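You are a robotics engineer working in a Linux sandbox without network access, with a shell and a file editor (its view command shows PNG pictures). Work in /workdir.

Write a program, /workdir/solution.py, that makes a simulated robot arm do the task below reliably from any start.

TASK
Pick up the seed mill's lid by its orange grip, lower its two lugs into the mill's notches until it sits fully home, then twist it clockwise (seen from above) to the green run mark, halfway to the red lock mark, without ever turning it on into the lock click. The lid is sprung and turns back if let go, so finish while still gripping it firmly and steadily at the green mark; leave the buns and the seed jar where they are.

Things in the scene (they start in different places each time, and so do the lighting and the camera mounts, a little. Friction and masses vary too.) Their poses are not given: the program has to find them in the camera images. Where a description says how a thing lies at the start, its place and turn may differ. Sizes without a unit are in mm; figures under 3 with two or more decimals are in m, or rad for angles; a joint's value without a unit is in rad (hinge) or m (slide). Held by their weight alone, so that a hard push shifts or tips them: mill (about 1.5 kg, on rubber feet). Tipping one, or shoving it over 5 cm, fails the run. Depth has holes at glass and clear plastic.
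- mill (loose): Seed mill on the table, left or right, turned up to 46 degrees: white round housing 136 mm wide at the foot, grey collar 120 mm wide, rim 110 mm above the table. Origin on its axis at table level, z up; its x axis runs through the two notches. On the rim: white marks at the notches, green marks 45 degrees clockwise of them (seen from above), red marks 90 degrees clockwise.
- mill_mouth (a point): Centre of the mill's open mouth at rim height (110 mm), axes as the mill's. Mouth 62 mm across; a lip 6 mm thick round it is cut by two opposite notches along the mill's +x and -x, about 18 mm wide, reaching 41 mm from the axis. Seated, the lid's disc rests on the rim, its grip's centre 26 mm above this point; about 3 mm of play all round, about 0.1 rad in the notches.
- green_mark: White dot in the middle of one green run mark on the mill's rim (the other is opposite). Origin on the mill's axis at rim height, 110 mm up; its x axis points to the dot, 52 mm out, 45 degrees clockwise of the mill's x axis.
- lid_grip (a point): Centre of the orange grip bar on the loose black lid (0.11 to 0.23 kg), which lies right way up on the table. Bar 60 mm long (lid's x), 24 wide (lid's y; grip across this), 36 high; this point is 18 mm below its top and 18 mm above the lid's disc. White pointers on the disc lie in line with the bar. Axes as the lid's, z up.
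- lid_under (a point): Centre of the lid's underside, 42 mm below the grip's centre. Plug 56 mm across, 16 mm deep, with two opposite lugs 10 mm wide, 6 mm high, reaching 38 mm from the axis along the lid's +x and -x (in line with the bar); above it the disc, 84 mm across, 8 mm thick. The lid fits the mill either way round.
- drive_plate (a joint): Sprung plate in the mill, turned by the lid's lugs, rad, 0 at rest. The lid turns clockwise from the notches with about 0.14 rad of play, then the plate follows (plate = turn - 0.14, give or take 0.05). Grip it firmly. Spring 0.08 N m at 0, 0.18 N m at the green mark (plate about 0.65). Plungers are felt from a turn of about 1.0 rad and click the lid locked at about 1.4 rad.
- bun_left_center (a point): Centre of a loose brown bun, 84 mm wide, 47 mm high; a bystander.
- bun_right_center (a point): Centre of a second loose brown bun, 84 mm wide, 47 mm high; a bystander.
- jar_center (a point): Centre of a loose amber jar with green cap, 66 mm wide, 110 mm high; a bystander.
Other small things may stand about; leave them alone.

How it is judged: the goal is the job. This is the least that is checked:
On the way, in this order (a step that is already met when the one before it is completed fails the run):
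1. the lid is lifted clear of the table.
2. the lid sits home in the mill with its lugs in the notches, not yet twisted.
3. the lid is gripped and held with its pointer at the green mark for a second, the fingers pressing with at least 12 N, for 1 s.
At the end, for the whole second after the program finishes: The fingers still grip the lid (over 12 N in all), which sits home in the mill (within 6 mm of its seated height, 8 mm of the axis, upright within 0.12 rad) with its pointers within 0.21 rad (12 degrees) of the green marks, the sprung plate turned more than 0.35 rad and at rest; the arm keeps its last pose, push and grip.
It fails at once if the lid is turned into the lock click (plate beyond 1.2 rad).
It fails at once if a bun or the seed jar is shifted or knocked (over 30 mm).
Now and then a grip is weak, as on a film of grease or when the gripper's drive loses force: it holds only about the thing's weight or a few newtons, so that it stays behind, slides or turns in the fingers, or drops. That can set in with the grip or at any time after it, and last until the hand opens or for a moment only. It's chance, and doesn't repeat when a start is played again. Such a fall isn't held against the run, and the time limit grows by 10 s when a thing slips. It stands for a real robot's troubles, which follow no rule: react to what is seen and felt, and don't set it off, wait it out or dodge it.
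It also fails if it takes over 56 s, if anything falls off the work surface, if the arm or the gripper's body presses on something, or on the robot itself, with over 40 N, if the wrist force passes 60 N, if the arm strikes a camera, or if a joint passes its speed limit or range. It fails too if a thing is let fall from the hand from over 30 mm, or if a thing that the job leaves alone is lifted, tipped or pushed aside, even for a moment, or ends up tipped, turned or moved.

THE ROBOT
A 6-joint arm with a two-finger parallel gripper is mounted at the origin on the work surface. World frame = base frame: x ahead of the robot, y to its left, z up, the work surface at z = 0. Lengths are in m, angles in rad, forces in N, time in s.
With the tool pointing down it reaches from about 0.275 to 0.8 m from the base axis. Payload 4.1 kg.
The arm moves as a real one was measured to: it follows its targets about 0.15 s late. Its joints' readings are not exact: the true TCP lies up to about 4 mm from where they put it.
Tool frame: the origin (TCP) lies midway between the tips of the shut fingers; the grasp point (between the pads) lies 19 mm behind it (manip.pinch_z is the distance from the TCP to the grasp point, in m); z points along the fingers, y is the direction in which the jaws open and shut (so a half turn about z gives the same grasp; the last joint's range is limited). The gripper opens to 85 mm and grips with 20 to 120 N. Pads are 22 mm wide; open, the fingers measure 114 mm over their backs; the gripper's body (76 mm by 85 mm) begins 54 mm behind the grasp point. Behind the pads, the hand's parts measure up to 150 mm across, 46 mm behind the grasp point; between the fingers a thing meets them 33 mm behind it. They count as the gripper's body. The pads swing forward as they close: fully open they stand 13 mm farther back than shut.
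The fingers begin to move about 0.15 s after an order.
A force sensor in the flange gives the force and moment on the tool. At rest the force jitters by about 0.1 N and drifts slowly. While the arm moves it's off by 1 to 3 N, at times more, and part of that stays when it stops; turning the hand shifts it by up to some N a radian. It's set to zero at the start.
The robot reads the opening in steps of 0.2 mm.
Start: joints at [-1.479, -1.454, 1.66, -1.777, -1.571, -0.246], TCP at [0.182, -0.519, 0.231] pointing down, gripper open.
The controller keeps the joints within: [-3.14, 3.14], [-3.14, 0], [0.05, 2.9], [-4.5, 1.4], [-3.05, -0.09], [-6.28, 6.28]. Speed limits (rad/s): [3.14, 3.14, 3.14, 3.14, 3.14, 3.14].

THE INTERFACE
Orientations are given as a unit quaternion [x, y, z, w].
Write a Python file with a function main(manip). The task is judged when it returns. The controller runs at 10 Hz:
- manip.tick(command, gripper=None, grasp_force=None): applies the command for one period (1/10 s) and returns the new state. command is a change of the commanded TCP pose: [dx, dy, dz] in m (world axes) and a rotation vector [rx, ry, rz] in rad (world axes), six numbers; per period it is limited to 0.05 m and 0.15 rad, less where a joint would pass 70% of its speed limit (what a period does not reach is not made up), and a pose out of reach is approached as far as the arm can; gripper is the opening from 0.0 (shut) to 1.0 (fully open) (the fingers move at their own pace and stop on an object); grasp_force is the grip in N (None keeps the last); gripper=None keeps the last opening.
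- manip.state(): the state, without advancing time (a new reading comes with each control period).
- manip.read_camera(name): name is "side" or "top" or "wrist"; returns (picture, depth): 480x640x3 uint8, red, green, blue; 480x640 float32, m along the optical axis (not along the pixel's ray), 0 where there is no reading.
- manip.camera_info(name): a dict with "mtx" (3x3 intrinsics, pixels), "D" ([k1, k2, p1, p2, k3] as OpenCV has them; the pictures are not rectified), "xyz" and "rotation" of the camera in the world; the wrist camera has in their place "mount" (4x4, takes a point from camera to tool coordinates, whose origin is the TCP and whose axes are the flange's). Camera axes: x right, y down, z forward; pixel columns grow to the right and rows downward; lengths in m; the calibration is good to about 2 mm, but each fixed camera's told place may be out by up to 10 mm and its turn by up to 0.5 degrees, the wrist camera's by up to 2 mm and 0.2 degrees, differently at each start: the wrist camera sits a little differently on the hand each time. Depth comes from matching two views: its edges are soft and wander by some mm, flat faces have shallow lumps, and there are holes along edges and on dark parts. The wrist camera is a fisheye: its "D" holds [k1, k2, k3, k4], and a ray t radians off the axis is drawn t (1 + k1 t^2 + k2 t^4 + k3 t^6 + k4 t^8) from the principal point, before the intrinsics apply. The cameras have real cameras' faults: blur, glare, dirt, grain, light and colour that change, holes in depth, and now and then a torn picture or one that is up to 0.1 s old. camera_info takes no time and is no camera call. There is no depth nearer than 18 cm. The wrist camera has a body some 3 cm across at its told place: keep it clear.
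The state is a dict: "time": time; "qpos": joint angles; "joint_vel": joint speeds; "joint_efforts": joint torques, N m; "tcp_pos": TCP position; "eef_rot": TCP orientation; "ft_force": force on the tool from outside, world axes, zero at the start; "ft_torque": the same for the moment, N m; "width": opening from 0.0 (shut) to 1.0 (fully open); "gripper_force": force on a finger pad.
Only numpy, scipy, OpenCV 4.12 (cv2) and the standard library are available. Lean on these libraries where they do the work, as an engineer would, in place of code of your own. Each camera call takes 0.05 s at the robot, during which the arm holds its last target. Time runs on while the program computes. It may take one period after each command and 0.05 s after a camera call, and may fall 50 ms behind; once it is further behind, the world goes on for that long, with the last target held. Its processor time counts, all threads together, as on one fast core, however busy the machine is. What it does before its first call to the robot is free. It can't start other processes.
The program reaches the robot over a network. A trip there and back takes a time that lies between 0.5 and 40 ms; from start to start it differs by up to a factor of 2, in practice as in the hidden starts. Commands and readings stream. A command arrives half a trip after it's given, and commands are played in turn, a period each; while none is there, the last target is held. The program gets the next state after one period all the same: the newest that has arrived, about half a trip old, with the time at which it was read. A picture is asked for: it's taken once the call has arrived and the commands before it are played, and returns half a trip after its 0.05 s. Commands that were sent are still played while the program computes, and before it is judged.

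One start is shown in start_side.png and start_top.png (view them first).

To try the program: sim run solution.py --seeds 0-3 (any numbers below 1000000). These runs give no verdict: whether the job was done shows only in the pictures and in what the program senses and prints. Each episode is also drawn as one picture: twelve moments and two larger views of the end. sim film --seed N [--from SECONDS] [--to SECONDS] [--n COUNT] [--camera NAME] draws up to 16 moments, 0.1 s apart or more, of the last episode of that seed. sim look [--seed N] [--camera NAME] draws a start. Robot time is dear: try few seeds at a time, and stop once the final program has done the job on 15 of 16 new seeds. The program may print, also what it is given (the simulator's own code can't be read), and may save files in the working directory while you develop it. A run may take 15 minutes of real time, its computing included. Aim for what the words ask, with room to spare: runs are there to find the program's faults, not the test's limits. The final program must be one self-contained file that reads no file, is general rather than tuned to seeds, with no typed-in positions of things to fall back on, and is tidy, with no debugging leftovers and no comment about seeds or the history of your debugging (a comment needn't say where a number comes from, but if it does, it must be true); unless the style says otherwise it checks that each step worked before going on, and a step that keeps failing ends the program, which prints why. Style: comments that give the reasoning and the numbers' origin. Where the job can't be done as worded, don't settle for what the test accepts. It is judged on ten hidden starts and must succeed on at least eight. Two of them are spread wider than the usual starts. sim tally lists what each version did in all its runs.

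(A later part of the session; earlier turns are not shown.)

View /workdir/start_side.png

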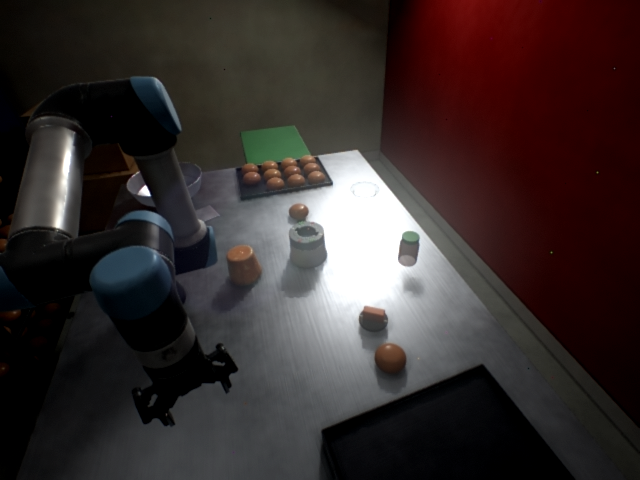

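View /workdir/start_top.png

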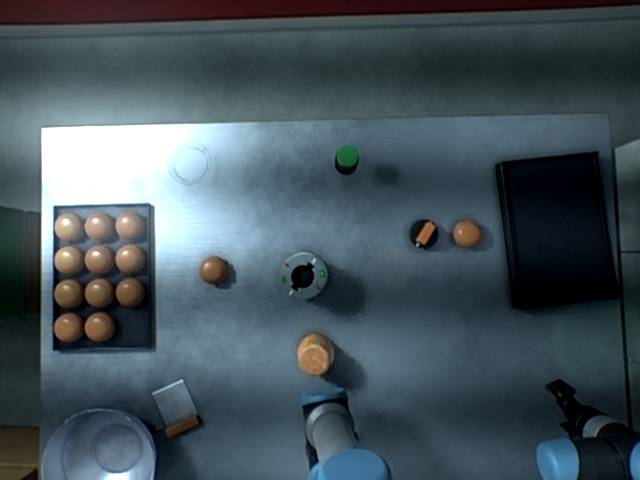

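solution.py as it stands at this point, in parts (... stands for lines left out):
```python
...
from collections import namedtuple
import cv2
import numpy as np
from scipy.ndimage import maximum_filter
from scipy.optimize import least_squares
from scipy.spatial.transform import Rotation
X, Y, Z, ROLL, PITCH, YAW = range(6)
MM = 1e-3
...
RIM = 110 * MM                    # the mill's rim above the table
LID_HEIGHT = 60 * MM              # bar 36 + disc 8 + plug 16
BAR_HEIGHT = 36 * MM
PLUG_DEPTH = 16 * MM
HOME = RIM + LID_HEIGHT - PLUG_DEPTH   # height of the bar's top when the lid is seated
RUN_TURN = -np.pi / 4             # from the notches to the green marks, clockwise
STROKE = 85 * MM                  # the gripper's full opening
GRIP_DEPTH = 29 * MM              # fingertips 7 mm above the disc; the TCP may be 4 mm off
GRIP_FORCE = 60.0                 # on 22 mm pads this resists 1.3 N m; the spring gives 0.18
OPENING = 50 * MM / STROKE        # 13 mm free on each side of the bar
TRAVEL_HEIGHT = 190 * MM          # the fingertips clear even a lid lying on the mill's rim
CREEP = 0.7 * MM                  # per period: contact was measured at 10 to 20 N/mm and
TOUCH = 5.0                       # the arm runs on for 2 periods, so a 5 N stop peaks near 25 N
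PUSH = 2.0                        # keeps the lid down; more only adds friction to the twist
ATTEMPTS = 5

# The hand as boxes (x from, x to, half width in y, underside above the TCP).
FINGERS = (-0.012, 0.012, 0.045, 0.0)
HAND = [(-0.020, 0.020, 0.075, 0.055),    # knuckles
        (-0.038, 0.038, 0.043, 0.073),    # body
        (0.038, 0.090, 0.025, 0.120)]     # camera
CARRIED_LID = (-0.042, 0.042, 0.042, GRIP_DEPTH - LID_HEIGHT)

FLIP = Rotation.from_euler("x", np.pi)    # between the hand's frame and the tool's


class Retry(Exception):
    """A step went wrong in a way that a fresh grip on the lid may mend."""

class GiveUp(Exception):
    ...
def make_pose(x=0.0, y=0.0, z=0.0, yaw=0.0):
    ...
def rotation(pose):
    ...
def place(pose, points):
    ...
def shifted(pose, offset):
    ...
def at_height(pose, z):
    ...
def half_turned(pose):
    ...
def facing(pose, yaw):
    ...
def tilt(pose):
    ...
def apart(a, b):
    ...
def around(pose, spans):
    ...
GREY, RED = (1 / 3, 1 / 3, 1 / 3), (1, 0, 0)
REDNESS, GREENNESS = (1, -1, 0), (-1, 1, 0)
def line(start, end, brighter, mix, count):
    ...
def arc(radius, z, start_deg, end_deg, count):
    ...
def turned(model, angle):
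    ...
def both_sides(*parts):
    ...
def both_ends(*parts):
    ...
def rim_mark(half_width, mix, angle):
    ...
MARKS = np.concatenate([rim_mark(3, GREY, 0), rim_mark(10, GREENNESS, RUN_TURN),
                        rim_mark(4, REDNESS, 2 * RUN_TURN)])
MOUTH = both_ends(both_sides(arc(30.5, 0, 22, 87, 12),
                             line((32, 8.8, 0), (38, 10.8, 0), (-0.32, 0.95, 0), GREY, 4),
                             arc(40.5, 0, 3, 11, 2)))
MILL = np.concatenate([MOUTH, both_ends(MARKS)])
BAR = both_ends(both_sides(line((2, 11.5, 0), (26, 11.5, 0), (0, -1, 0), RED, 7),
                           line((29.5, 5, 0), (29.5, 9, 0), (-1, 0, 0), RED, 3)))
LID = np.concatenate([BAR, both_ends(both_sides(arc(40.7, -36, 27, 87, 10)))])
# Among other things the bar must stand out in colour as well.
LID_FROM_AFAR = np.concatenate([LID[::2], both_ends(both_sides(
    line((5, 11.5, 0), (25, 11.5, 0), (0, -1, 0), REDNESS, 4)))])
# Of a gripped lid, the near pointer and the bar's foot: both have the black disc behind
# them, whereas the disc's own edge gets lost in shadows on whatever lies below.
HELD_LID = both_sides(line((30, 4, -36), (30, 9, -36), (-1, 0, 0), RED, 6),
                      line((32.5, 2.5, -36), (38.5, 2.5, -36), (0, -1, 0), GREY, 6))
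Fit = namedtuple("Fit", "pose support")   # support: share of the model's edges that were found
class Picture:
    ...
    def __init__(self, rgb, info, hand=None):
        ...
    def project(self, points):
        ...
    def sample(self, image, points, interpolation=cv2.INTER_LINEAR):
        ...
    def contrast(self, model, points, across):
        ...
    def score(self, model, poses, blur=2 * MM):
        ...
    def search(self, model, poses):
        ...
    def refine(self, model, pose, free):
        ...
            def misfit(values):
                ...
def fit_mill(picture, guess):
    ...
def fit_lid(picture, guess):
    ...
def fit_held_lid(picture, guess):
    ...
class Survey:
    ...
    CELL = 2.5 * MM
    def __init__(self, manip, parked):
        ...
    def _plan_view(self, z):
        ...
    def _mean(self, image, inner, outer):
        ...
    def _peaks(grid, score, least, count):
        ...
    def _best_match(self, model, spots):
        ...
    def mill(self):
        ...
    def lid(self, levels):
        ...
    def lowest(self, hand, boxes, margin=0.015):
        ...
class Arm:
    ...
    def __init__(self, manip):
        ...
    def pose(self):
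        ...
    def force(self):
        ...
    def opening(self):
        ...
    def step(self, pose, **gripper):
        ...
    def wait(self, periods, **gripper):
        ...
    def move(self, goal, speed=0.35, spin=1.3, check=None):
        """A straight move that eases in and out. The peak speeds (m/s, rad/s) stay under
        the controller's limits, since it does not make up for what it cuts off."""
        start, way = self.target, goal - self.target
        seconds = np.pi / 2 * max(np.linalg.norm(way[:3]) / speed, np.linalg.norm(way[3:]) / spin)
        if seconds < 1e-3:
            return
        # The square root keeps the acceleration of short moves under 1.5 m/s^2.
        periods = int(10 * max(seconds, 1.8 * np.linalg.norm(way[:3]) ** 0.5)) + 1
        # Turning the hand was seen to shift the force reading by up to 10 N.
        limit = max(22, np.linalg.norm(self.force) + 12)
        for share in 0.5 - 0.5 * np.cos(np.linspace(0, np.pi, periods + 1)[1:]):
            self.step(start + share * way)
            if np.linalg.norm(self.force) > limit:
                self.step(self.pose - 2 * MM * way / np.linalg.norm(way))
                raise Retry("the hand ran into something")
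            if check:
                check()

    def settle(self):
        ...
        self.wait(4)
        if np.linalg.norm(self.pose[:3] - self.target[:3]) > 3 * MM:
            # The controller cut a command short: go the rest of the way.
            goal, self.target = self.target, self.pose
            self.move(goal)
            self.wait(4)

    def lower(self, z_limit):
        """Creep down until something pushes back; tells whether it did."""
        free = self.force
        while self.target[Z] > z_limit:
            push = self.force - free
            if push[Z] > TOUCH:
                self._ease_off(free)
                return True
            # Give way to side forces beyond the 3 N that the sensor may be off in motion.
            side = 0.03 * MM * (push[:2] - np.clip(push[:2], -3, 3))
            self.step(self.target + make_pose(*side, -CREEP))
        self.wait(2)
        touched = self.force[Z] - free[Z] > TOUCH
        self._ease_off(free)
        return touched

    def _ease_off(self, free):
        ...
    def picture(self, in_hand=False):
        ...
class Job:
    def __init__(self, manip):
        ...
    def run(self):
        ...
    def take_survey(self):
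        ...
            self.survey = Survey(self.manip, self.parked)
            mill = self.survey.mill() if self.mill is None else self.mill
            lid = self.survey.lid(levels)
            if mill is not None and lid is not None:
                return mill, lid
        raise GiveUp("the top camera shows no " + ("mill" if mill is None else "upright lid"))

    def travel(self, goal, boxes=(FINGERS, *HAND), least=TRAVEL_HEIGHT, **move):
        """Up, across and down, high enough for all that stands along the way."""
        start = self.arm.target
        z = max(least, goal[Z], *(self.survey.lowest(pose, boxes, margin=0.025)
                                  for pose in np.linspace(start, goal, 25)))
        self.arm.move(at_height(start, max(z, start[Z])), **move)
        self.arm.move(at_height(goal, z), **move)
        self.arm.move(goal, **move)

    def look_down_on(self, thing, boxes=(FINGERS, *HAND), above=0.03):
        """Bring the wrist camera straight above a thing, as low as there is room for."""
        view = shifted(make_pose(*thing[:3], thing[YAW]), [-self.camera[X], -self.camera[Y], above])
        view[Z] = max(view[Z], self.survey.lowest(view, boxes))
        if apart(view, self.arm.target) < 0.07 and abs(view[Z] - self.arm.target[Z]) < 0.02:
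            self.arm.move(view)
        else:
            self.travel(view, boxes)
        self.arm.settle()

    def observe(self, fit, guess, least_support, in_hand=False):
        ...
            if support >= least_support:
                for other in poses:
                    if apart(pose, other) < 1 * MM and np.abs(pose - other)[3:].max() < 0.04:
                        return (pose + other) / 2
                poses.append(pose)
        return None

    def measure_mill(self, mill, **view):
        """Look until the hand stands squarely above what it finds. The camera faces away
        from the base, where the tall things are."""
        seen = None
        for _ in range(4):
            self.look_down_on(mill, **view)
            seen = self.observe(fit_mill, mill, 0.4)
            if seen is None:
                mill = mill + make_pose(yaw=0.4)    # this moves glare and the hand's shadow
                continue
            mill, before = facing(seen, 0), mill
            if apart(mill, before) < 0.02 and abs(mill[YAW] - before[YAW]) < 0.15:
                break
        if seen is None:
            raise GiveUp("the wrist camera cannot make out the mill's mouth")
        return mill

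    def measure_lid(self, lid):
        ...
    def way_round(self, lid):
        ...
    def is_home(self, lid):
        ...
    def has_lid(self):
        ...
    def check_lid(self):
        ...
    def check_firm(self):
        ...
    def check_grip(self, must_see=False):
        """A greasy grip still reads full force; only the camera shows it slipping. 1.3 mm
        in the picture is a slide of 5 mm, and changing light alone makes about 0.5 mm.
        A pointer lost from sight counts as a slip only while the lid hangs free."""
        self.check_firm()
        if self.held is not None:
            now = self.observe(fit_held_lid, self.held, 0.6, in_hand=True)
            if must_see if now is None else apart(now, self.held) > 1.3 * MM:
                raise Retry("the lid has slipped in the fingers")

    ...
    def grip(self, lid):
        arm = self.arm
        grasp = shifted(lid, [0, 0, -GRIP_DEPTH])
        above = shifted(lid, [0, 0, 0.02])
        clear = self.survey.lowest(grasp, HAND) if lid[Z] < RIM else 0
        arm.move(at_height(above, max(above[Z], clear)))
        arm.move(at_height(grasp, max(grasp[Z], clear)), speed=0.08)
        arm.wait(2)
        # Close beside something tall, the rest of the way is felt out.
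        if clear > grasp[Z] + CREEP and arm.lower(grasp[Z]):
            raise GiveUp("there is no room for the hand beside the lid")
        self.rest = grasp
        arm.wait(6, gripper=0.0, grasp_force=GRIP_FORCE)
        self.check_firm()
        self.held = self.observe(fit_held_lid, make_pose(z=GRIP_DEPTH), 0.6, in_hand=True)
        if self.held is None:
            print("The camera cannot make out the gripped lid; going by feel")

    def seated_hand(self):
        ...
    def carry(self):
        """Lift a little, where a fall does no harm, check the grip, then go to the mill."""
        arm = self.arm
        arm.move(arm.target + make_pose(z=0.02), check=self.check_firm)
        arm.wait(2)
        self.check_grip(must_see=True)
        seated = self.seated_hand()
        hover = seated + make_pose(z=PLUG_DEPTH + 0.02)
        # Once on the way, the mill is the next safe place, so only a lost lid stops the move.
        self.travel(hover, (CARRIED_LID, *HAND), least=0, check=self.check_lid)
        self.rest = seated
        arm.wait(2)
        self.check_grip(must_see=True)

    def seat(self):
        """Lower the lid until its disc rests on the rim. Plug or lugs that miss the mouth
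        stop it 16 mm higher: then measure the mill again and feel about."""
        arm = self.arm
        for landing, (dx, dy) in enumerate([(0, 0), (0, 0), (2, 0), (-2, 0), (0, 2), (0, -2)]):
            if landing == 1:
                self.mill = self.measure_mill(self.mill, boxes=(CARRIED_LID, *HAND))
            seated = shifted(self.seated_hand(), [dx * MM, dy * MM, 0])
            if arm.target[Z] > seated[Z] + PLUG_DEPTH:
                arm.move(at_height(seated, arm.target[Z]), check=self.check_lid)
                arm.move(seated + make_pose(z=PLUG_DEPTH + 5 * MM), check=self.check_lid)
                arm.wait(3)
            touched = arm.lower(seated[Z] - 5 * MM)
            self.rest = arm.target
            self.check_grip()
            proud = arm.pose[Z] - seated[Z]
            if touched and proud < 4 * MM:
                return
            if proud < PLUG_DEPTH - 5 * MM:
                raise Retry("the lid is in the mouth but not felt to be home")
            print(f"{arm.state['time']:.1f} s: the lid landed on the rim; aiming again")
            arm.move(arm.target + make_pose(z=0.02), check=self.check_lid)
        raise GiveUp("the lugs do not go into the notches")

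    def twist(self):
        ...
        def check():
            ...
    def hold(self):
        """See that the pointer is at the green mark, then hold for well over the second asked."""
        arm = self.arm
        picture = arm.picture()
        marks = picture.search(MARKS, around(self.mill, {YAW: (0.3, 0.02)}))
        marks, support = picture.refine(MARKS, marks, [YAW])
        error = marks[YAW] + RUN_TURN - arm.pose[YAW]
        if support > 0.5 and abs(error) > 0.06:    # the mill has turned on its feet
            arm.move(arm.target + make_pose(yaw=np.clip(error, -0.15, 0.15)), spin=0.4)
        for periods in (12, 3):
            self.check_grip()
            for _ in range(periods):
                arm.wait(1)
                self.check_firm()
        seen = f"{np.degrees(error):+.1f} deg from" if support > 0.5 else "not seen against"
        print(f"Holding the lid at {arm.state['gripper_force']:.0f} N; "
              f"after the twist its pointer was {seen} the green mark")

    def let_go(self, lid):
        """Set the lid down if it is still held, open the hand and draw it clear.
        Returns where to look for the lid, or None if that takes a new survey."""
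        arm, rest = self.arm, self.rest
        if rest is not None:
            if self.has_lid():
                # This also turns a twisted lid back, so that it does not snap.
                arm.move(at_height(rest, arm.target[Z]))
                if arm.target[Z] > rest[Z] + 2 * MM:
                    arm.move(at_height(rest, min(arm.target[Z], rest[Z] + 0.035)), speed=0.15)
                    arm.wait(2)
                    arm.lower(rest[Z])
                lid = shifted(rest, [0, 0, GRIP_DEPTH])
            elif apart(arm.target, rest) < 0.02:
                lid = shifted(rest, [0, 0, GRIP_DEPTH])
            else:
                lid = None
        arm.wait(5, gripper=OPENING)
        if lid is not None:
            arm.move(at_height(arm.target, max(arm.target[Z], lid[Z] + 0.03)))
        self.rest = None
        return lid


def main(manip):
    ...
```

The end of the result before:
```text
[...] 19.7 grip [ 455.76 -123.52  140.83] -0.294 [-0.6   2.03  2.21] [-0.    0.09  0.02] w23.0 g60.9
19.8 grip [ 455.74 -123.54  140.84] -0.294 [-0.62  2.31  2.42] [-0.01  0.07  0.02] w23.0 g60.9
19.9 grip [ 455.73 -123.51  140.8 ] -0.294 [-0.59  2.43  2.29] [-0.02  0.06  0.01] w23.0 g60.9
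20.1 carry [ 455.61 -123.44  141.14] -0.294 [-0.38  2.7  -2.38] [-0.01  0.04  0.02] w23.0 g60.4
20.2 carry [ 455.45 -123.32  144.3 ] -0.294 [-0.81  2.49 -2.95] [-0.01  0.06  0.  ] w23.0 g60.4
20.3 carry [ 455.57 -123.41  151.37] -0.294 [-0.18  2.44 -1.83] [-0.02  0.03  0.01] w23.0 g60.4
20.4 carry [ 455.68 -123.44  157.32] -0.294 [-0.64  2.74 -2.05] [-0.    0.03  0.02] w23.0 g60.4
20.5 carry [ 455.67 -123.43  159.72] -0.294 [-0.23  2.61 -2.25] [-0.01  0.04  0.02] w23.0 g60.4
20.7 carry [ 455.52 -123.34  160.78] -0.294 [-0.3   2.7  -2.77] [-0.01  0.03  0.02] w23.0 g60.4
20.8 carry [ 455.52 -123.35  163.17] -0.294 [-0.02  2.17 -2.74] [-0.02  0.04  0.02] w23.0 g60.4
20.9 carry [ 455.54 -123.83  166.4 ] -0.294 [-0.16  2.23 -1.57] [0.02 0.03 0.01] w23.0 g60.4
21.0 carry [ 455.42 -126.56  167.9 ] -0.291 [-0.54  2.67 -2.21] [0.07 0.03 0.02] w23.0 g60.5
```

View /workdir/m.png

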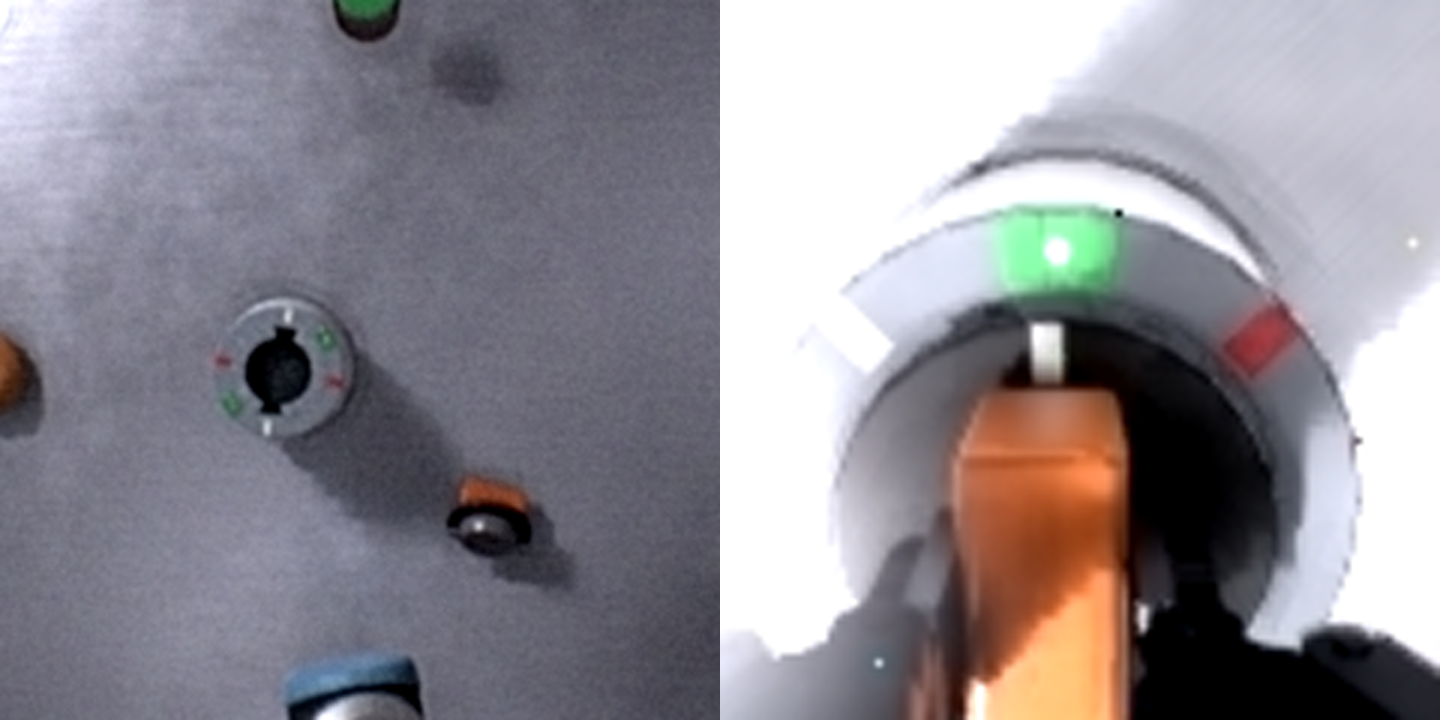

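```bash
cd /workdir; python3 - <<'E'
s=open('solution.py').read()
def rep(a,b):
    global s
    assert s.count(a)==1,a
    s=s.replace(a,b)
rep('''    def lower(self, z_limit):
        """Creep down until something pushes back; tells whether it did."""
        free = self.force
        while''','''    def lower(self, z_feel, z_limit):
        """Go down briskly to z_feel, then creep until something pushes back; tells whether
        it did. The force is zeroed first, in case contact comes earlier than expected."""
        free = self.force
        if self.target[Z] > z_feel:
            self.move(at_height(self.target, z_feel), speed=0.06)
            self.wait(2)
        while''')
rep("""        arm.move(at_height(above, max(above[Z], clear)))
        arm.move(at_height(grasp, max(grasp[Z], clear)), speed=0.08)
        arm.wait(2)
        # Close beside something tall, the rest of the way is felt out.
        if clear > grasp[Z] + CREEP and arm.lower(grasp[Z]):
            raise GiveUp("there is no room for the hand beside the lid")
""","""        arm.move(at_height(above, max(above[Z], clear)))
        if clear <= grasp[Z]:
            arm.move(grasp, speed=0.08)
            arm.wait(2)
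        else:    # close beside something tall: feel the way down
            arm.wait(3)
            if arm.lower(clear, grasp[Z]):
                raise GiveUp("there is no room for the hand beside the lid")
""")
rep("""            if arm.target[Z] > seated[Z] + PLUG_DEPTH:
                arm.move(at_height(seated, arm.target[Z]), check=self.check_lid)
                arm.move(seated + make_pose(z=PLUG_DEPTH + 5 * MM), check=self.check_lid)
                arm.wait(3)
            touched = arm.lower(seated[Z] - 5 * MM)
""","""            if arm.target[Z] > seated[Z] + PLUG_DEPTH:    # not a lid that was gripped at home
                arm.move(at_height(seated, arm.target[Z]), check=self.check_lid)
                arm.wait(1)
            touched = arm.lower(seated[Z] + PLUG_DEPTH + 5 * MM, seated[Z] - 5 * MM)
""")
rep("""                    arm.move(at_height(rest, min(arm.target[Z], rest[Z] + 0.035)), speed=0.15)
                    arm.wait(2)
                    arm.lower(rest[Z])
""","""                    arm.wait(2)
                    arm.lower(rest[Z] + 0.035, rest[Z])    # it may hang lower than it did
""")
rep("""            now = self.observe(fit_held_lid, self.held, 0.6, in_hand=True)
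            if must_see if now is None else apart(now, self.held) > 1.3 * MM:
""","""            now = self.observe(fit_held_lid, self.held, 0.6, in_hand=True)
            slipped = must_see if now is None else apart(now, self.held) > 1.3 * MM
            if slipped:
""")
rep("def look_down_on(self, thing, boxes=(FINGERS, *HAND), above=0.03):","def look_down_on(self, thing, boxes=EMPTY_HAND):")
rep("""        view = shifted(make_pose(*thing[:3], thing[YAW]), [-self.camera[X], -self.camera[Y], above])""",
"""        view = shifted(make_pose(*thing[:3], thing[YAW]), [*-self.camera[:2], 0.03])""")
rep("def travel(self, goal, boxes=(FINGERS, *HAND),","def travel(self, goal, boxes=EMPTY_HAND,")
rep("def measure_mill(self, mill, **view):","def measure_mill(self, mill, boxes=EMPTY_HAND):")
rep("self.look_down_on(mill, **view)","self.look_down_on(mill, boxes)")
rep("boxes=(CARRIED_LID, *HAND))","LADEN_HAND)")
rep("hover, (CARRIED_LID, *HAND),","hover, LADEN_HAND,")
rep("FINGERS = (-0.012, 0.012, 0.045, 0.0)\n","")
rep("CARRIED_LID = (-0.042, 0.042, 0.042, GRIP_DEPTH - LID_HEIGHT)\n","""EMPTY_HAND = HAND + [(-0.012, 0.012, 0.045, 0.0)]                         # with its fingers
LADEN_HAND = HAND + [(-0.042, 0.042, 0.042, GRIP_DEPTH - LID_HEIGHT)]     # with the lid
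""")
rep("of short moves under 1.5 m/s^2","of short moves to about 1.5 m/s^2")
i=s.index("        picture = arm.picture()\n        marks"); j=s.index("        for periods in (12, 3)")
s=s[:i]+'''        picture = arm.picture()
        poses = around(self.mill, {YAW: (0.3, 0.01)})
        scores = picture.score(MARKS, poses)
        visible = scores.max() > 0.4    # glare can burn the marks out; the angle then stands
        error = poses[scores.argmax(), YAW] + RUN_TURN - arm.pose[YAW]
        if visible and abs(error) > 0.07:    # the mill has turned on its feet
            arm.move(arm.target + make_pose(yaw=np.clip(error, -0.15, 0.15)), spin=0.4)
'''+s[j:]
rep('''        seen = f"{np.degrees(error):+.1f} deg from" if support > 0.5 else "not seen against"
        print(f"Holding the lid at {arm.state['gripper_force']:.0f} N; "
              f"after the twist its pointer was {seen} the green mark")''','''        seen = f"was seen {np.degrees(error):+.1f} deg from the bar" if visible else "is not visible"
        print(f"Holding the lid at {arm.state['gripper_force']:.0f} N; the green mark {seen}")''')
open('solution.py','w').write(s)
E
cat > t8.py <<'E'
import pickle,glob
from solution import *
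def hp(s): return np.r_[s['tcp_pos'],(Rotation.from_quat(s['eef_rot'])*FLIP).as_euler('xyz')]
for f in sorted(glob.glob('d/r_*')+glob.glob('d/old/r_*')):
    L,F,O=pickle.load(open(f,'rb')); H=[x for x in F if x[0]=='hold']
    if not H: continue
    x=H[0]; m=[o[3] for o in O if o[0]=='fit_mill'][-1]; p=Picture(x[3],x[2],hp(x[5])); ps=around(m,{YAW:(.3,.01)}); sc=p.score(MARKS,ps)
    print('%.2f/%+.3f'%(sc.max(),ps[sc.argmax(),5]+RUN_TURN-hp(x[5])[5]),end='  ')
E
python3 t8.py; echo; sed -n '/^class Job/,$p' solution.py; awk 'length>100' solution.py
```

```text
0.84/-0.000  0.60/-0.012  0.98/-0.010  0.97/-0.020  0.75/-0.031  0.74/-0.020  0.91/-0.030  0.93/-0.021  0.70/-0.031  0.91/-0.031  0.84/-0.021  0.80/+0.009  0.91/-0.031  0.97/-0.031  0.65/-0.020  0.91/-0.020  0.93/-0.020  0.81/-0.011  0.68/-0.030  0.83/-0.021  0.94/-0.040  
class Job:
    def __init__(self, manip):
        self.manip = manip
        self.arm = Arm(manip)
        self.parked = self.arm.target
        self.camera = FLIP.apply(manip.camera_info("wrist")["mount"][:3, 3])   # in the hand's frame
        self.survey = None
        self.mill = None
        self.held = None      # how the lid looked in the hand when it was gripped
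        self.rest = None      # the hand's pose at which the gripped lid would stand safely

    def run(self):
        self.arm.wait(1, gripper=OPENING)
        mill, lid = self.take_survey()
        self.mill = self.measure_mill(facing(mill, 0))
        for _ in range(ATTEMPTS):
            try:
                lid = self.measure_lid(lid)
                self.grip(lid)
                if not self.is_home(lid):
                    self.carry()
                self.seat()
                self.twist()
                self.hold()
                return
            except Retry as trouble:
                print(f"{self.arm.state['time']:.1f} s: {trouble}; starting over from the grip")
                lid = self.let_go(lid)
        raise GiveUp(f"{ATTEMPTS} attempts failed")

    # ---- finding things

    def take_survey(self):
        """Rough poses of mill and lid. A lid that has been handled may also lie on the mill."""
        levels = [LID_HEIGHT] if self.mill is None else [LID_HEIGHT, HOME + PLUG_DEPTH / 2]
        for _ in range(3):
            self.survey = Survey(self.manip, self.parked)
            mill = self.survey.mill() if self.mill is None else self.mill
            lid = self.survey.lid(levels)
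            if mill is not None and lid is not None:
                return mill, lid
        raise GiveUp("the top camera shows no " + ("mill" if mill is None else "upright lid"))

    def travel(self, goal, boxes=EMPTY_HAND, least=TRAVEL_HEIGHT, **move):
        """Up, across and down, high enough for all that stands along the way."""
        start = self.arm.target
        z = max(least, goal[Z], *(self.survey.lowest(pose, boxes, margin=0.025)
                                  for pose in np.linspace(start, goal, 25)))
        self.arm.move(at_height(start, max(z, start[Z])), **move)
        self.arm.move(at_height(goal, z), **move)
        self.arm.move(goal, **move)

    def look_down_on(self, thing, boxes=EMPTY_HAND):
        """Bring the wrist camera straight above a thing, as low as there is room for."""
        view = shifted(make_pose(*thing[:3], thing[YAW]), [*-self.camera[:2], 0.03])
        view[Z] = max(view[Z], self.survey.lowest(view, boxes))
        if apart(view, self.arm.target) < 0.07 and abs(view[Z] - self.arm.target[Z]) < 0.02:
            self.arm.move(view)
        else:
            self.travel(view, boxes)
        self.arm.settle()

    def observe(self, fit, guess, least_support, in_hand=False):
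        """A pose on which two pictures agree, or None."""
        poses = []
        for _ in range(4):
            pose, support = fit(self.arm.picture(in_hand), guess)
            if support >= least_support:
                for other in poses:
                    if apart(pose, other) < 1 * MM and np.abs(pose - other)[3:].max() < 0.04:
                        return (pose + other) / 2
                poses.append(pose)
        return None

    def measure_mill(self, mill, boxes=EMPTY_HAND):
        """Look until the hand stands squarely above what it finds. The camera faces away
        from the base, where the tall things are."""
        seen = None
        for _ in range(4):
            self.look_down_on(mill, boxes)
            seen = self.observe(fit_mill, mill, 0.4)
            if seen is None:
                mill = mill + make_pose(yaw=0.4)    # this moves glare and the hand's shadow
                continue
            mill, before = facing(seen, 0), mill
            if apart(mill, before) < 0.02 and abs(mill[YAW] - before[YAW]) < 0.15:
                break
        if seen is None:
            raise GiveUp("the wrist camera cannot make out the mill's mouth")
        return mill

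    def measure_lid(self, lid):
        """The lid's pose, from a guess; if it is not there, from a new survey."""
        for _ in range(2):
            if lid is None:
                self.travel(self.parked)
                lid = self.take_survey()[1]
            lid = self.way_round(lid)
            self.look_down_on(lid)
            seen = self.observe(fit_lid, lid, 0.5)
            if seen is not None:
                if abs(seen[Z] - LID_HEIGHT) < 0.02 and tilt(seen) < 0.25:
                    return make_pose(*seen[:2], LID_HEIGHT, seen[YAW])
                return make_pose(*seen[:2], HOME, seen[YAW]) if self.is_home(seen) else seen
            lid = None
        raise GiveUp("the wrist camera cannot make out the lid")

    def way_round(self, lid):
        """Grip with the camera facing like the mill, unless only the other way has room."""
        lid = facing(lid, self.mill[YAW])
        lack = [max(self.survey.lowest(pose, HAND) - (lid[Z] - GRIP_DEPTH), 0)
                for pose in (lid, half_turned(lid))]
        return half_turned(lid) if lack[1] < lack[0] - 0.02 and lid[Z] < RIM else lid

    def is_home(self, lid):
        return apart(lid, self.mill) < 5 * MM and tilt(lid) < 0.08 and abs(lid[Z] - HOME) < 8 * MM

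    # ---- checks on the grip

    def has_lid(self):
        """The fingers stop at 23 mm on the bar; without it they close further."""
        return self.arm.opening > 18 * MM

    def check_lid(self):
        if not self.has_lid():
            raise Retry("the lid has left the fingers")

    def check_firm(self):
        """The pads press hard and lie flat: a bar turned by 0.07 rad parts them by 1.5 mm."""
        self.check_lid()
        if self.arm.state["gripper_force"] < GRIP_FORCE / 2 or self.arm.opening > 24.5 * MM:
            raise Retry("the grip is weak")

    def check_grip(self, must_see=False):
        """A greasy grip still reads full force; only the camera shows it slipping. 1.3 mm
        in the picture is a slide of 5 mm, and changing light alone makes about 0.5 mm.
        A pointer lost from sight counts as a slip only while the lid hangs free."""
        self.check_firm()
        if self.held is not None:
            now = self.observe(fit_held_lid, self.held, 0.6, in_hand=True)
            slipped = must_see if now is None else apart(now, self.held) > 1.3 * MM
            if slipped:
                raise Retry("the lid has slipped in the fingers")

    # ---- handling

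    def grip(self, lid):
        arm = self.arm
        grasp = shifted(lid, [0, 0, -GRIP_DEPTH])
        above = shifted(lid, [0, 0, 0.02])
        clear = self.survey.lowest(grasp, HAND) if lid[Z] < RIM else 0
        arm.move(at_height(above, max(above[Z], clear)))
        if clear <= grasp[Z]:
            arm.move(grasp, speed=0.08)
            arm.wait(2)
        else:    # close beside something tall: feel the way down
            arm.wait(3)
            if arm.lower(clear, grasp[Z]):
                raise GiveUp("there is no room for the hand beside the lid")
        self.rest = grasp
        arm.wait(6, gripper=0.0, grasp_force=GRIP_FORCE)
        self.check_firm()
        self.held = self.observe(fit_held_lid, make_pose(z=GRIP_DEPTH), 0.6, in_hand=True)
        if self.held is None:
            print("The camera cannot make out the gripped lid; going by feel")

    def seated_hand(self):
        """The hand's pose with the lid home in the notches. The fingers centre the bar,
        so a sideways offset that the camera shows is its own error, which the mill's
        measured place has too."""
        error = 0 if self.held is None else self.held[Y]
        return shifted(at_height(self.mill, HOME - GRIP_DEPTH), [0, -error, 0])

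    def carry(self):
        """Lift a little, where a fall does no harm, check the grip, then go to the mill."""
        arm = self.arm
        arm.move(arm.target + make_pose(z=0.02), check=self.check_firm)
        arm.wait(2)
        self.check_grip(must_see=True)
        seated = self.seated_hand()
        hover = seated + make_pose(z=PLUG_DEPTH + 0.02)
        # Once on the way, the mill is the next safe place, so only a lost lid stops the move.
        self.travel(hover, LADEN_HAND, least=0, check=self.check_lid)
        self.rest = seated
        arm.wait(2)
        self.check_grip(must_see=True)

    def seat(self):
        """Lower the lid until its disc rests on the rim. Plug or lugs that miss the mouth
        stop it 16 mm higher: then measure the mill again and feel about."""
        arm = self.arm
        for landing, (dx, dy) in enumerate([(0, 0), (0, 0), (2, 0), (-2, 0), (0, 2), (0, -2)]):
            if landing == 1:
                self.mill = self.measure_mill(self.mill, LADEN_HAND)
            seated = shifted(self.seated_hand(), [dx * MM, dy * MM, 0])
            if arm.target[Z] > seated[Z] + PLUG_DEPTH:    # not a lid that was gripped at home
                arm.move(at_height(seated, arm.target[Z]), check=self.check_lid)
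                arm.wait(1)
            touched = arm.lower(seated[Z] + PLUG_DEPTH + 5 * MM, seated[Z] - 5 * MM)
            self.rest = arm.target
            self.check_grip()
            proud = arm.pose[Z] - seated[Z]
            if touched and proud < 4 * MM:
                return
            if proud < PLUG_DEPTH - 5 * MM:
                raise Retry("the lid is in the mouth but not felt to be home")
            print(f"{arm.state['time']:.1f} s: the lid landed on the rim; aiming again")
            arm.move(arm.target + make_pose(z=0.02), check=self.check_lid)
        raise GiveUp("the lugs do not go into the notches")

    def twist(self):
        """Turn to the green mark. The plungers begin 0.2 rad further on and the lock
        0.6 rad, and an eased move does not overshoot."""
        arm = self.arm
        untwisted = arm.state["ft_torque"][Z]

        def check():
            self.check_firm()
            if arm.state["ft_torque"][Z] - untwisted > 0.7:    # four times the spring
                raise Retry("the lid jams")

        arm.move(np.r_[arm.target[:YAW], self.mill[YAW] + RUN_TURN], spin=0.8, check=check)
        arm.wait(3)
        if arm.state["ft_torque"][Z] - untwisted < 0.05:
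            raise Retry("nothing resists the twist")

    def hold(self):
        """See that the pointer is at the green mark, then hold for well over the second asked."""
        arm = self.arm
        picture = arm.picture()
        poses = around(self.mill, {YAW: (0.3, 0.01)})
        scores = picture.score(MARKS, poses)
        visible = scores.max() > 0.4    # glare can burn the marks out; the angle then stands
        error = poses[scores.argmax(), YAW] + RUN_TURN - arm.pose[YAW]
        if visible and abs(error) > 0.07:    # the mill has turned on its feet
            arm.move(arm.target + make_pose(yaw=np.clip(error, -0.15, 0.15)), spin=0.4)
        for periods in (12, 3):
            self.check_grip()
            for _ in range(periods):
                arm.wait(1)
                self.check_firm()
        seen = f"was seen {np.degrees(error):+.1f} deg from the bar" if visible else "is not visible"
        print(f"Holding the lid at {arm.state['gripper_force']:.0f} N; the green mark {seen}")

    def let_go(self, lid):
        """Set the lid down if it is still held, open the hand and draw it clear.
        Returns where to look for the lid, or None if that takes a new survey."""
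        arm, rest = self.arm, self.rest
        if rest is not None:
            if self.has_lid():
                # This also turns a twisted lid back, so that it does not snap.
                arm.move(at_height(rest, arm.target[Z]))
                if arm.target[Z] > rest[Z] + 2 * MM:
                    arm.wait(2)
                    arm.lower(rest[Z] + 0.035, rest[Z])    # it may hang lower than it did
                lid = shifted(rest, [0, 0, GRIP_DEPTH])
            elif apart(arm.target, rest) < 0.02:
                lid = shifted(rest, [0, 0, GRIP_DEPTH])
            else:
                lid = None
        arm.wait(5, gripper=OPENING)
        if lid is not None:
            arm.move(at_height(arm.target, max(arm.target[Z], lid[Z] + 0.03)))
        self.rest = None
        return lid


def main(manip):
    try:
        Job(manip).run()
    except (GiveUp, Retry) as trouble:
        print(f"Stopped: {trouble}")
        seen = f"was seen {np.degrees(error):+.1f} deg from the bar" if visible else "is not visible"
```

```bash
cd /workdir; python3 - <<'E'
s=open('solution.py').read()
def rep(a,b):
    global s
    assert s.count(a)==1,a
    s=s.replace(a,b)
rep('''            if arm.state["ft_torque"][Z] - untwisted > 0.7:    # four times the spring
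''','''            # Spring and friction together were measured at 0.3 to 0.6 N m.
            if arm.state["ft_torque"][Z] - untwisted > 0.9:
''')
rep('''f"was seen {np.degrees(error):+.1f} deg from the bar" if visible else "is not visible"''','''f"is {np.degrees(error):+.1f} deg from the bar" if visible else "is not visible"''')
rep('''        seen = f"is''','''        seen = f"was''')
rep('''else "is not visible"''','''else "was not visible"''')
rep("def lower(self, z_feel, z_limit):","def lower(self, z_feel, z_limit, check=None):")
rep("z_feel), speed=0.06)","z_feel), speed=0.06, check=check)")
rep("""            self.step(self.target + make_pose(*side, -CREEP))
""","""            self.step(self.target + make_pose(*side, -CREEP))
            if check:
                check()
""")
rep("seated[Z] + PLUG_DEPTH + 5 * MM, seated[Z] - 5 * MM)","seated[Z] + PLUG_DEPTH + 5 * MM, seated[Z] - 5 * MM, self.check_lid)")
rep("# The hand as boxes (x from, x to, half width in y, underside above the TCP).","# The hand as boxes (x from, x to, half width in y, underside above the TCP), after the\n# description and the camera's mount, with the knuckles and the camera taken a little low.")
rep("# Among other things the bar must stand out in colour as well.","# For the top camera, where the lid is one of many things, the bar's colour counts too.")
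open('solution.py','w').write(s)
E
awk 'length>100' solution.py; sim run solution.py --seeds 100-107 | grep -v -e printed: | cut -c1-200
```

```text
seed 100: ran (23.64 s, 1.08 s of it while the program computed)
  peaks (forces smoothed over 0.04 s; joint_speed as a share of its limit): {'wrist_N': 10.99, 'joint_speed': 0.26}
    Holding the lid at 60 N; the green mark was -1.2 deg from the bar
seed 101: ran (23.0 s, 1.12 s of it while the program computed)
  peaks (forces smoothed over 0.04 s; joint_speed as a share of its limit): {'wrist_N': 12.15, 'joint_speed': 0.55}
    Holding the lid at 62 N; the green mark was -1.2 deg from the bar
seed 102: ran (25.41 s, 0.63 s of it while the program computed)
  peaks (forces smoothed over 0.04 s; joint_speed as a share of its limit): {'wrist_N': 17.28, 'joint_speed': 0.48}
    Holding the lid at 61 N; the green mark was -1.8 deg from the bar
seed 103: ran (23.18 s, 0.62 s of it while the program computed)
  peaks (forces smoothed over 0.04 s; joint_speed as a share of its limit): {'wrist_N': 13.3, 'joint_speed': 0.28}
    Holding the lid at 60 N; the green mark was -1.2 deg from the bar
seed 104: ran (26.16 s, 0.48 s of it while the program computed)
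  peaks (forces smoothed over 0.04 s; joint_speed as a share of its limit): {'wrist_N': 9.66, 'joint_speed': 0.3}
    Holding the lid at 61 N; the green mark was -1.2 deg from the bar
seed 105: ran (25.92 s, 0.92 s of it while the program computed)
  peaks (forces smoothed over 0.04 s; joint_speed as a share of its limit): {'wrist_N': 10.71, 'joint_speed': 0.32}
    Holding the lid at 60 N; the green mark was -1.8 deg from the bar
seed 106: ran (23.8 s, 0.84 s of it while the program computed)
  peaks (forces smoothed over 0.04 s; joint_speed as a share of its limit): {'wrist_N': 8.61, 'joint_speed': 0.51}
    Holding the lid at 60 N; the green mark was -1.8 deg from the bar
seed 107: ran (23.82 s, 0.84 s of it while the program computed)
  peaks (forces smoothed over 0.04 s; joint_speed as a share of its limit): {'wrist_N': 13.63, 'joint_speed': 0.26}
    Holding the lid at 62 N; the green mark was -1.8 deg from the bar
seed 100 drawn, picture: /workdir/pics/film_40_100.png
seed 101 drawn, picture: /workdir/pics/film_40_101.png
seed 102 drawn, picture: /workdir/pics/film_40_102.png
seed 103 drawn, picture: /workdir/pics/film_40_103.png
seed 104 drawn, picture: /workdir/pics/film_40_104.png
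seed 105 drawn, picture: /workdir/pics/film_40_105.png
seed 106 drawn, picture: /workdir/pics/film_40_106.png
seed 107 drawn, picture: /workdir/pics/film_40_107.png
8 run
```

```bash
cd /workdir; sim run solution.py --seeds 108-115 | grep -v -e printed: | cut -c1-200; python3 - <<'E'
import cv2,glob,numpy as np
t=[]
for s in range(100,116):
    im=cv2.imread(sorted(glob.glob(f'pics/film_*_{s}.png'))[-1])
    a=cv2.resize(im[850:970,240:360],(240,240),interpolation=cv2.INTER_CUBIC); b=cv2.resize(im[780:1125,640:1160],(362,240),interpolation=cv2.INTER_AREA)
    c=np.hstack([a,b]); cv2.putText(c,str(s),(5,20),0,.7,(0,255,255),2); t.append(c)
cv2.imwrite('m.png',np.vstack([np.hstack(t[i:i+3]+[t[0]*0]*(3-len(t[i:i+3]))) for i in range(0,16,3)]))
E
```

View /workdir/m.png

```text
seed 108: ran (25.02 s, 0.74 s of it while the program computed)
  peaks (forces smoothed over 0.04 s; joint_speed as a share of its limit): {'wrist_N': 10.71, 'joint_speed': 0.32}
    Holding the lid at 61 N; the green mark was -1.8 deg from the bar
seed 109: ran (37.55 s, 1.27 s of it while the program computed)
  peaks (forces smoothed over 0.04 s; joint_speed as a share of its limit): {'wrist_N': 14.13, 'joint_speed': 0.51}
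    14.9 s: the grip is weak; starting over from the grip
    26.4 s: the grip is weak; starting over from the grip
    Holding the lid at 61 N; the green mark was -2.9 deg from the bar
seed 110: ran (22.54 s, 0.78 s of it while the program computed)
  peaks (forces smoothed over 0.04 s; joint_speed as a share of its limit): {'wrist_N': 14.53, 'joint_speed': 0.52}
    Holding the lid at 60 N; the green mark was -1.2 deg from the bar
seed 111: ran (32.62 s, 1.01 s of it while the program computed)
  peaks (forces smoothed over 0.04 s; joint_speed as a share of its limit): {'wrist_N': 20.92, 'joint_speed': 0.31}
    11.2 s: the grip is weak; starting over from the grip
    Holding the lid at 62 N; the green mark was -1.2 deg from the bar
seed 112: ran (24.9 s, 0.93 s of it while the program computed)
  peaks (forces smoothed over 0.04 s; joint_speed as a share of its limit): {'wrist_N': 14.98, 'joint_speed': 0.6}
    Holding the lid at 60 N; the green mark was -1.8 deg from the bar
seed 113: ran (23.62 s, 0.84 s of it while the program computed)
  peaks (forces smoothed over 0.04 s; joint_speed as a share of its limit): {'wrist_N': 13.84, 'joint_speed': 0.35}
    Holding the lid at 61 N; the green mark was -1.8 deg from the bar
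seed 114: ran (21.81 s, 0.85 s of it while the program computed)
  peaks (forces smoothed over 0.04 s; joint_speed as a share of its limit): {'wrist_N': 18.65, 'joint_speed': 0.37}
    Holding the lid at 60 N; the green mark was -1.2 deg from the bar
seed 115: ran (23.33 s, 0.88 s of it while the program computed)
  peaks (forces smoothed over 0.04 s; joint_speed as a share of its limit): {'wrist_N': 13.41, 'joint_speed': 0.33}
    Holding the lid at 59 N; the green mark was -1.2 deg from the bar
seed 108 drawn, picture: /workdir/pics/film_48_108.png
seed 109 drawn, picture: /workdir/pics/film_48_109.png
seed 110 drawn, picture: /workdir/pics/film_48_110.png
seed 111 drawn, picture: /workdir/pics/film_48_111.png
seed 112 drawn, picture: /workdir/pics/film_48_112.png
seed 113 drawn, picture: /workdir/pics/film_48_113.png
seed 114 drawn, picture: /workdir/pics/film_48_114.png
seed 115 drawn, picture: /workdir/pics/film_48_115.png
8 run
```

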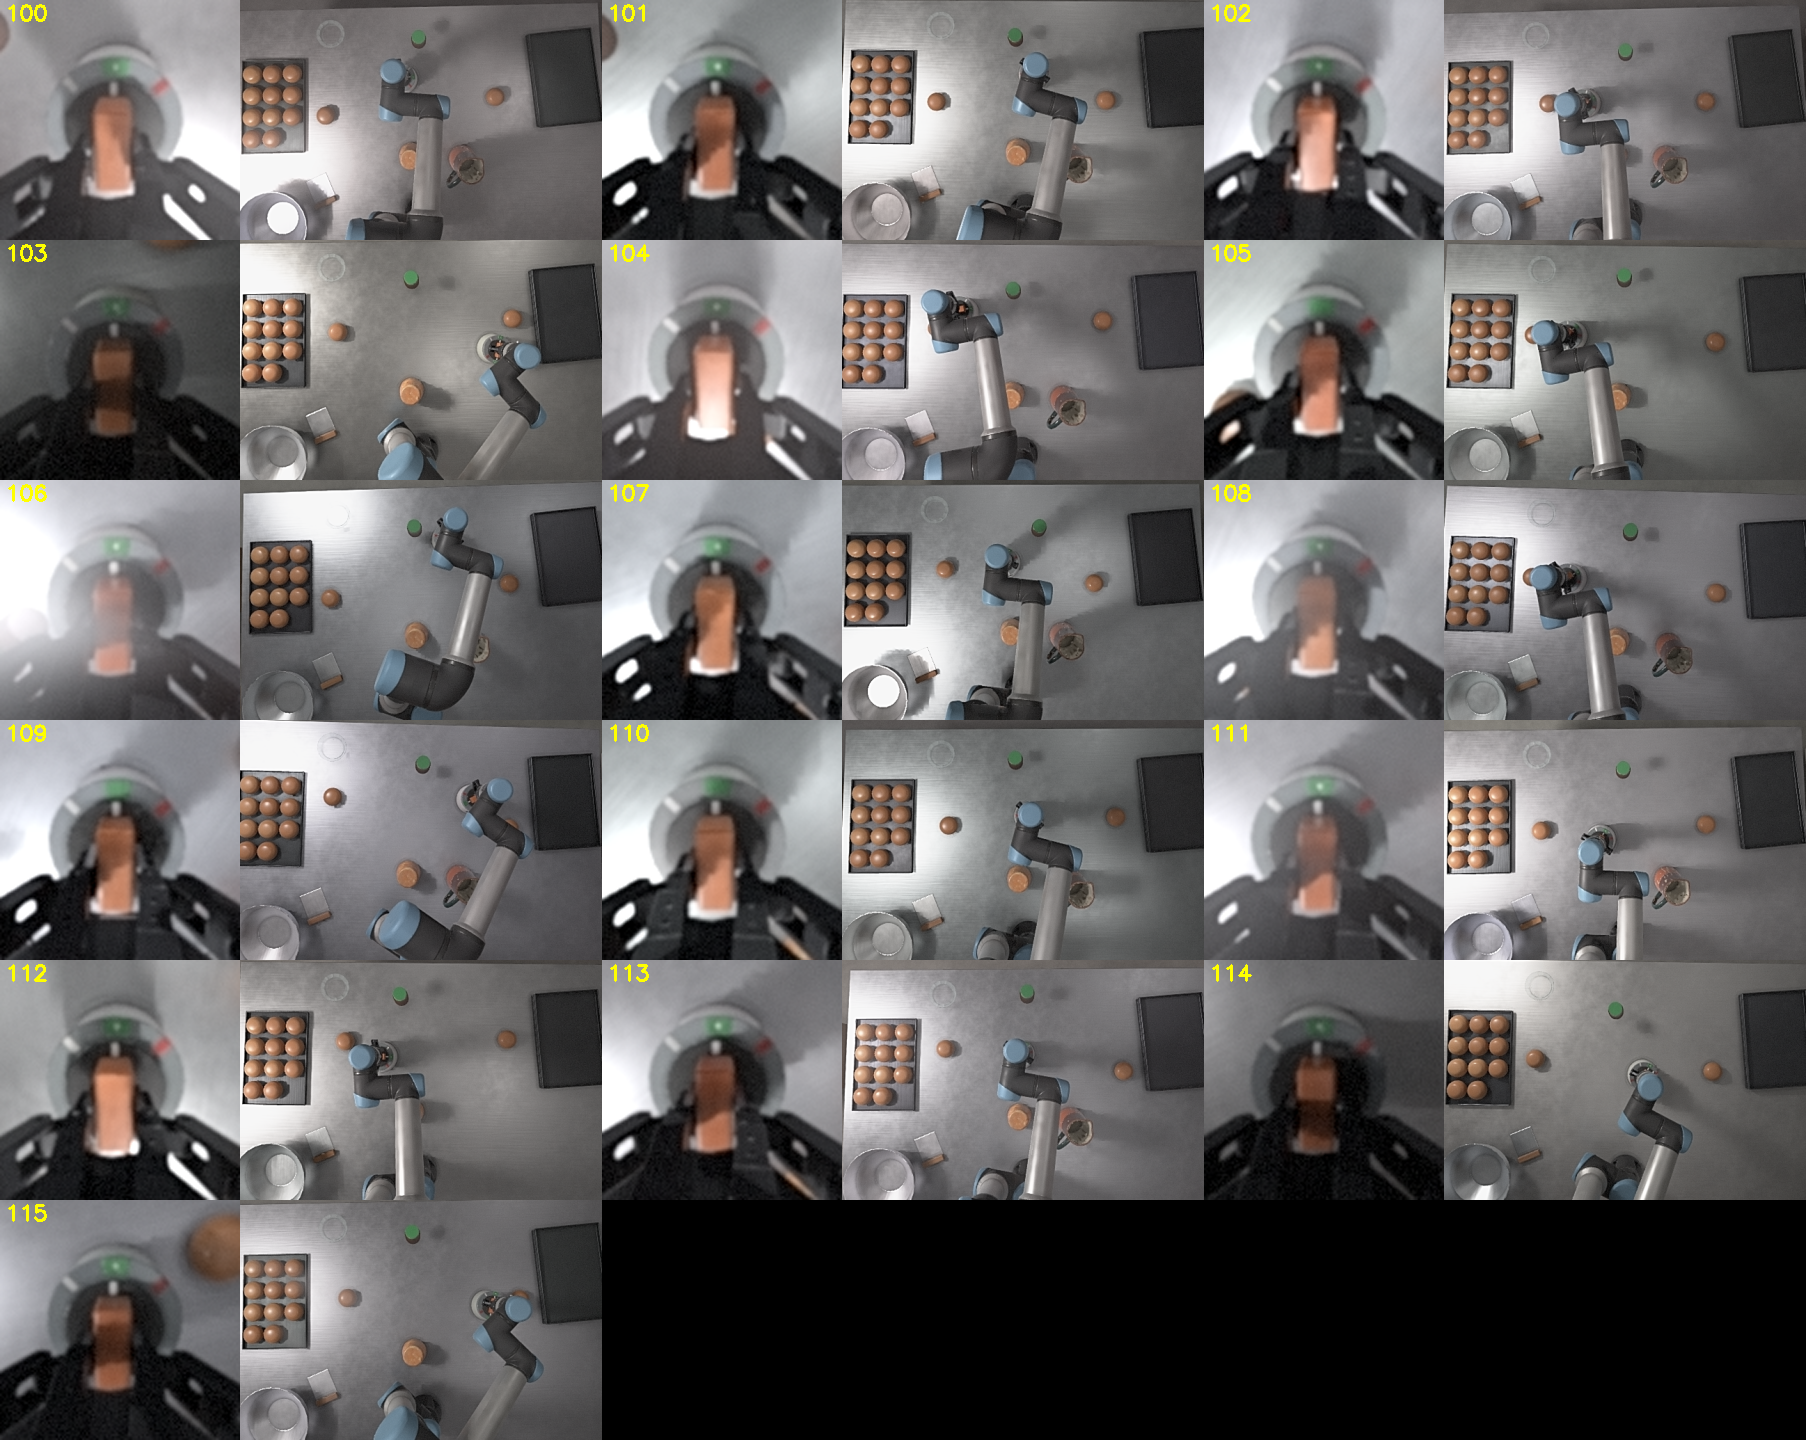

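```bash
cd /workdir; sim film --seed 109 --from 13.5 --to 33 --n 16 --camera wrist; sim tally | tail -25; grep -n -i -e seed -e pickle -e 'open(' solution.py; rm -f inj_*.py dev.py
```

```text
picture: /workdir/pics/part_1_109.png
versions 1-2: 6 runs
version 3, dev.py: 4 runs, on seeds 0-3; peak wrist force 19 N, highest fall 0 mm, largest shift of a thing to be left alone 0 mm
version 4, dev.py: 6 runs, on seeds 4-9; peak wrist force 18 N, highest fall 0 mm, largest shift of a thing to be left alone 0 mm
version 5, dev.py: 8 runs, on seeds 9-16; peak wrist force 20 N, highest fall 0 mm, largest shift of a thing to be left alone 0 mm
version 6, inj_20.py: 1 runs, on seeds 20; peak wrist force 4 N, highest fall 87 mm, largest shift of a thing to be left alone 0 mm
version 7, inj_21.py: 1 runs, on seeds 21; peak wrist force 4 N, highest fall 106 mm, largest shift of a thing to be left alone 0 mm
version 8, inj_22.py: 1 runs, on seeds 22; peak wrist force 19 N, highest fall 12 mm, largest shift of a thing to be left alone 0 mm
version 9, inj_23.py: 1 runs, on seeds 23; peak wrist force 13 N, highest fall 0 mm, largest shift of a thing to be left alone 0 mm
version 10, inj_24.py: 1 runs, on seeds 24; peak wrist force 15 N, highest fall 57 mm, largest shift of a thing to be left alone 0 mm
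version 11, inj_25.py: 1 runs, on seeds 25; peak wrist force 6 N, highest fall 94 mm, largest shift of a thing to be left alone 0 mm
version 12, inj_26.py: 1 runs, on seeds 26; peak wrist force 14 N, highest fall 0 mm, largest shift of a thing to be left alone 0 mm
version 13, inj_27.py: 1 runs, on seeds 27; peak wrist force 44 N, highest fall 5 mm, largest shift of a thing to be left alone 0 mm
version 14, solution.py as it stands: 16 runs, on seeds 100-115; peak wrist force 21 N, highest fall 0 mm, largest shift of a thing to be left alone 0 mm
1:"""Put the seed mill's lid on, twist it to the green run mark and hold it there.
```

View /workdir/pics/part_1_109.png

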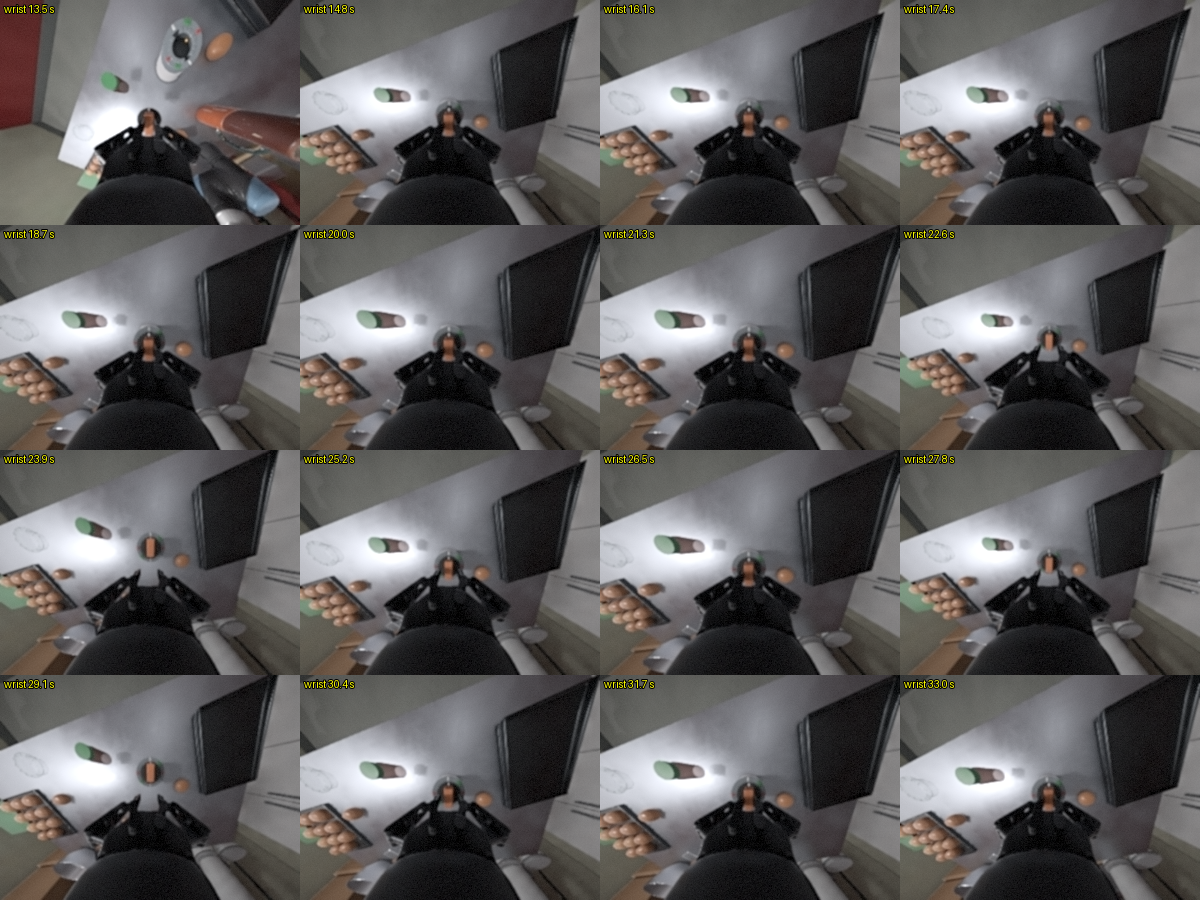

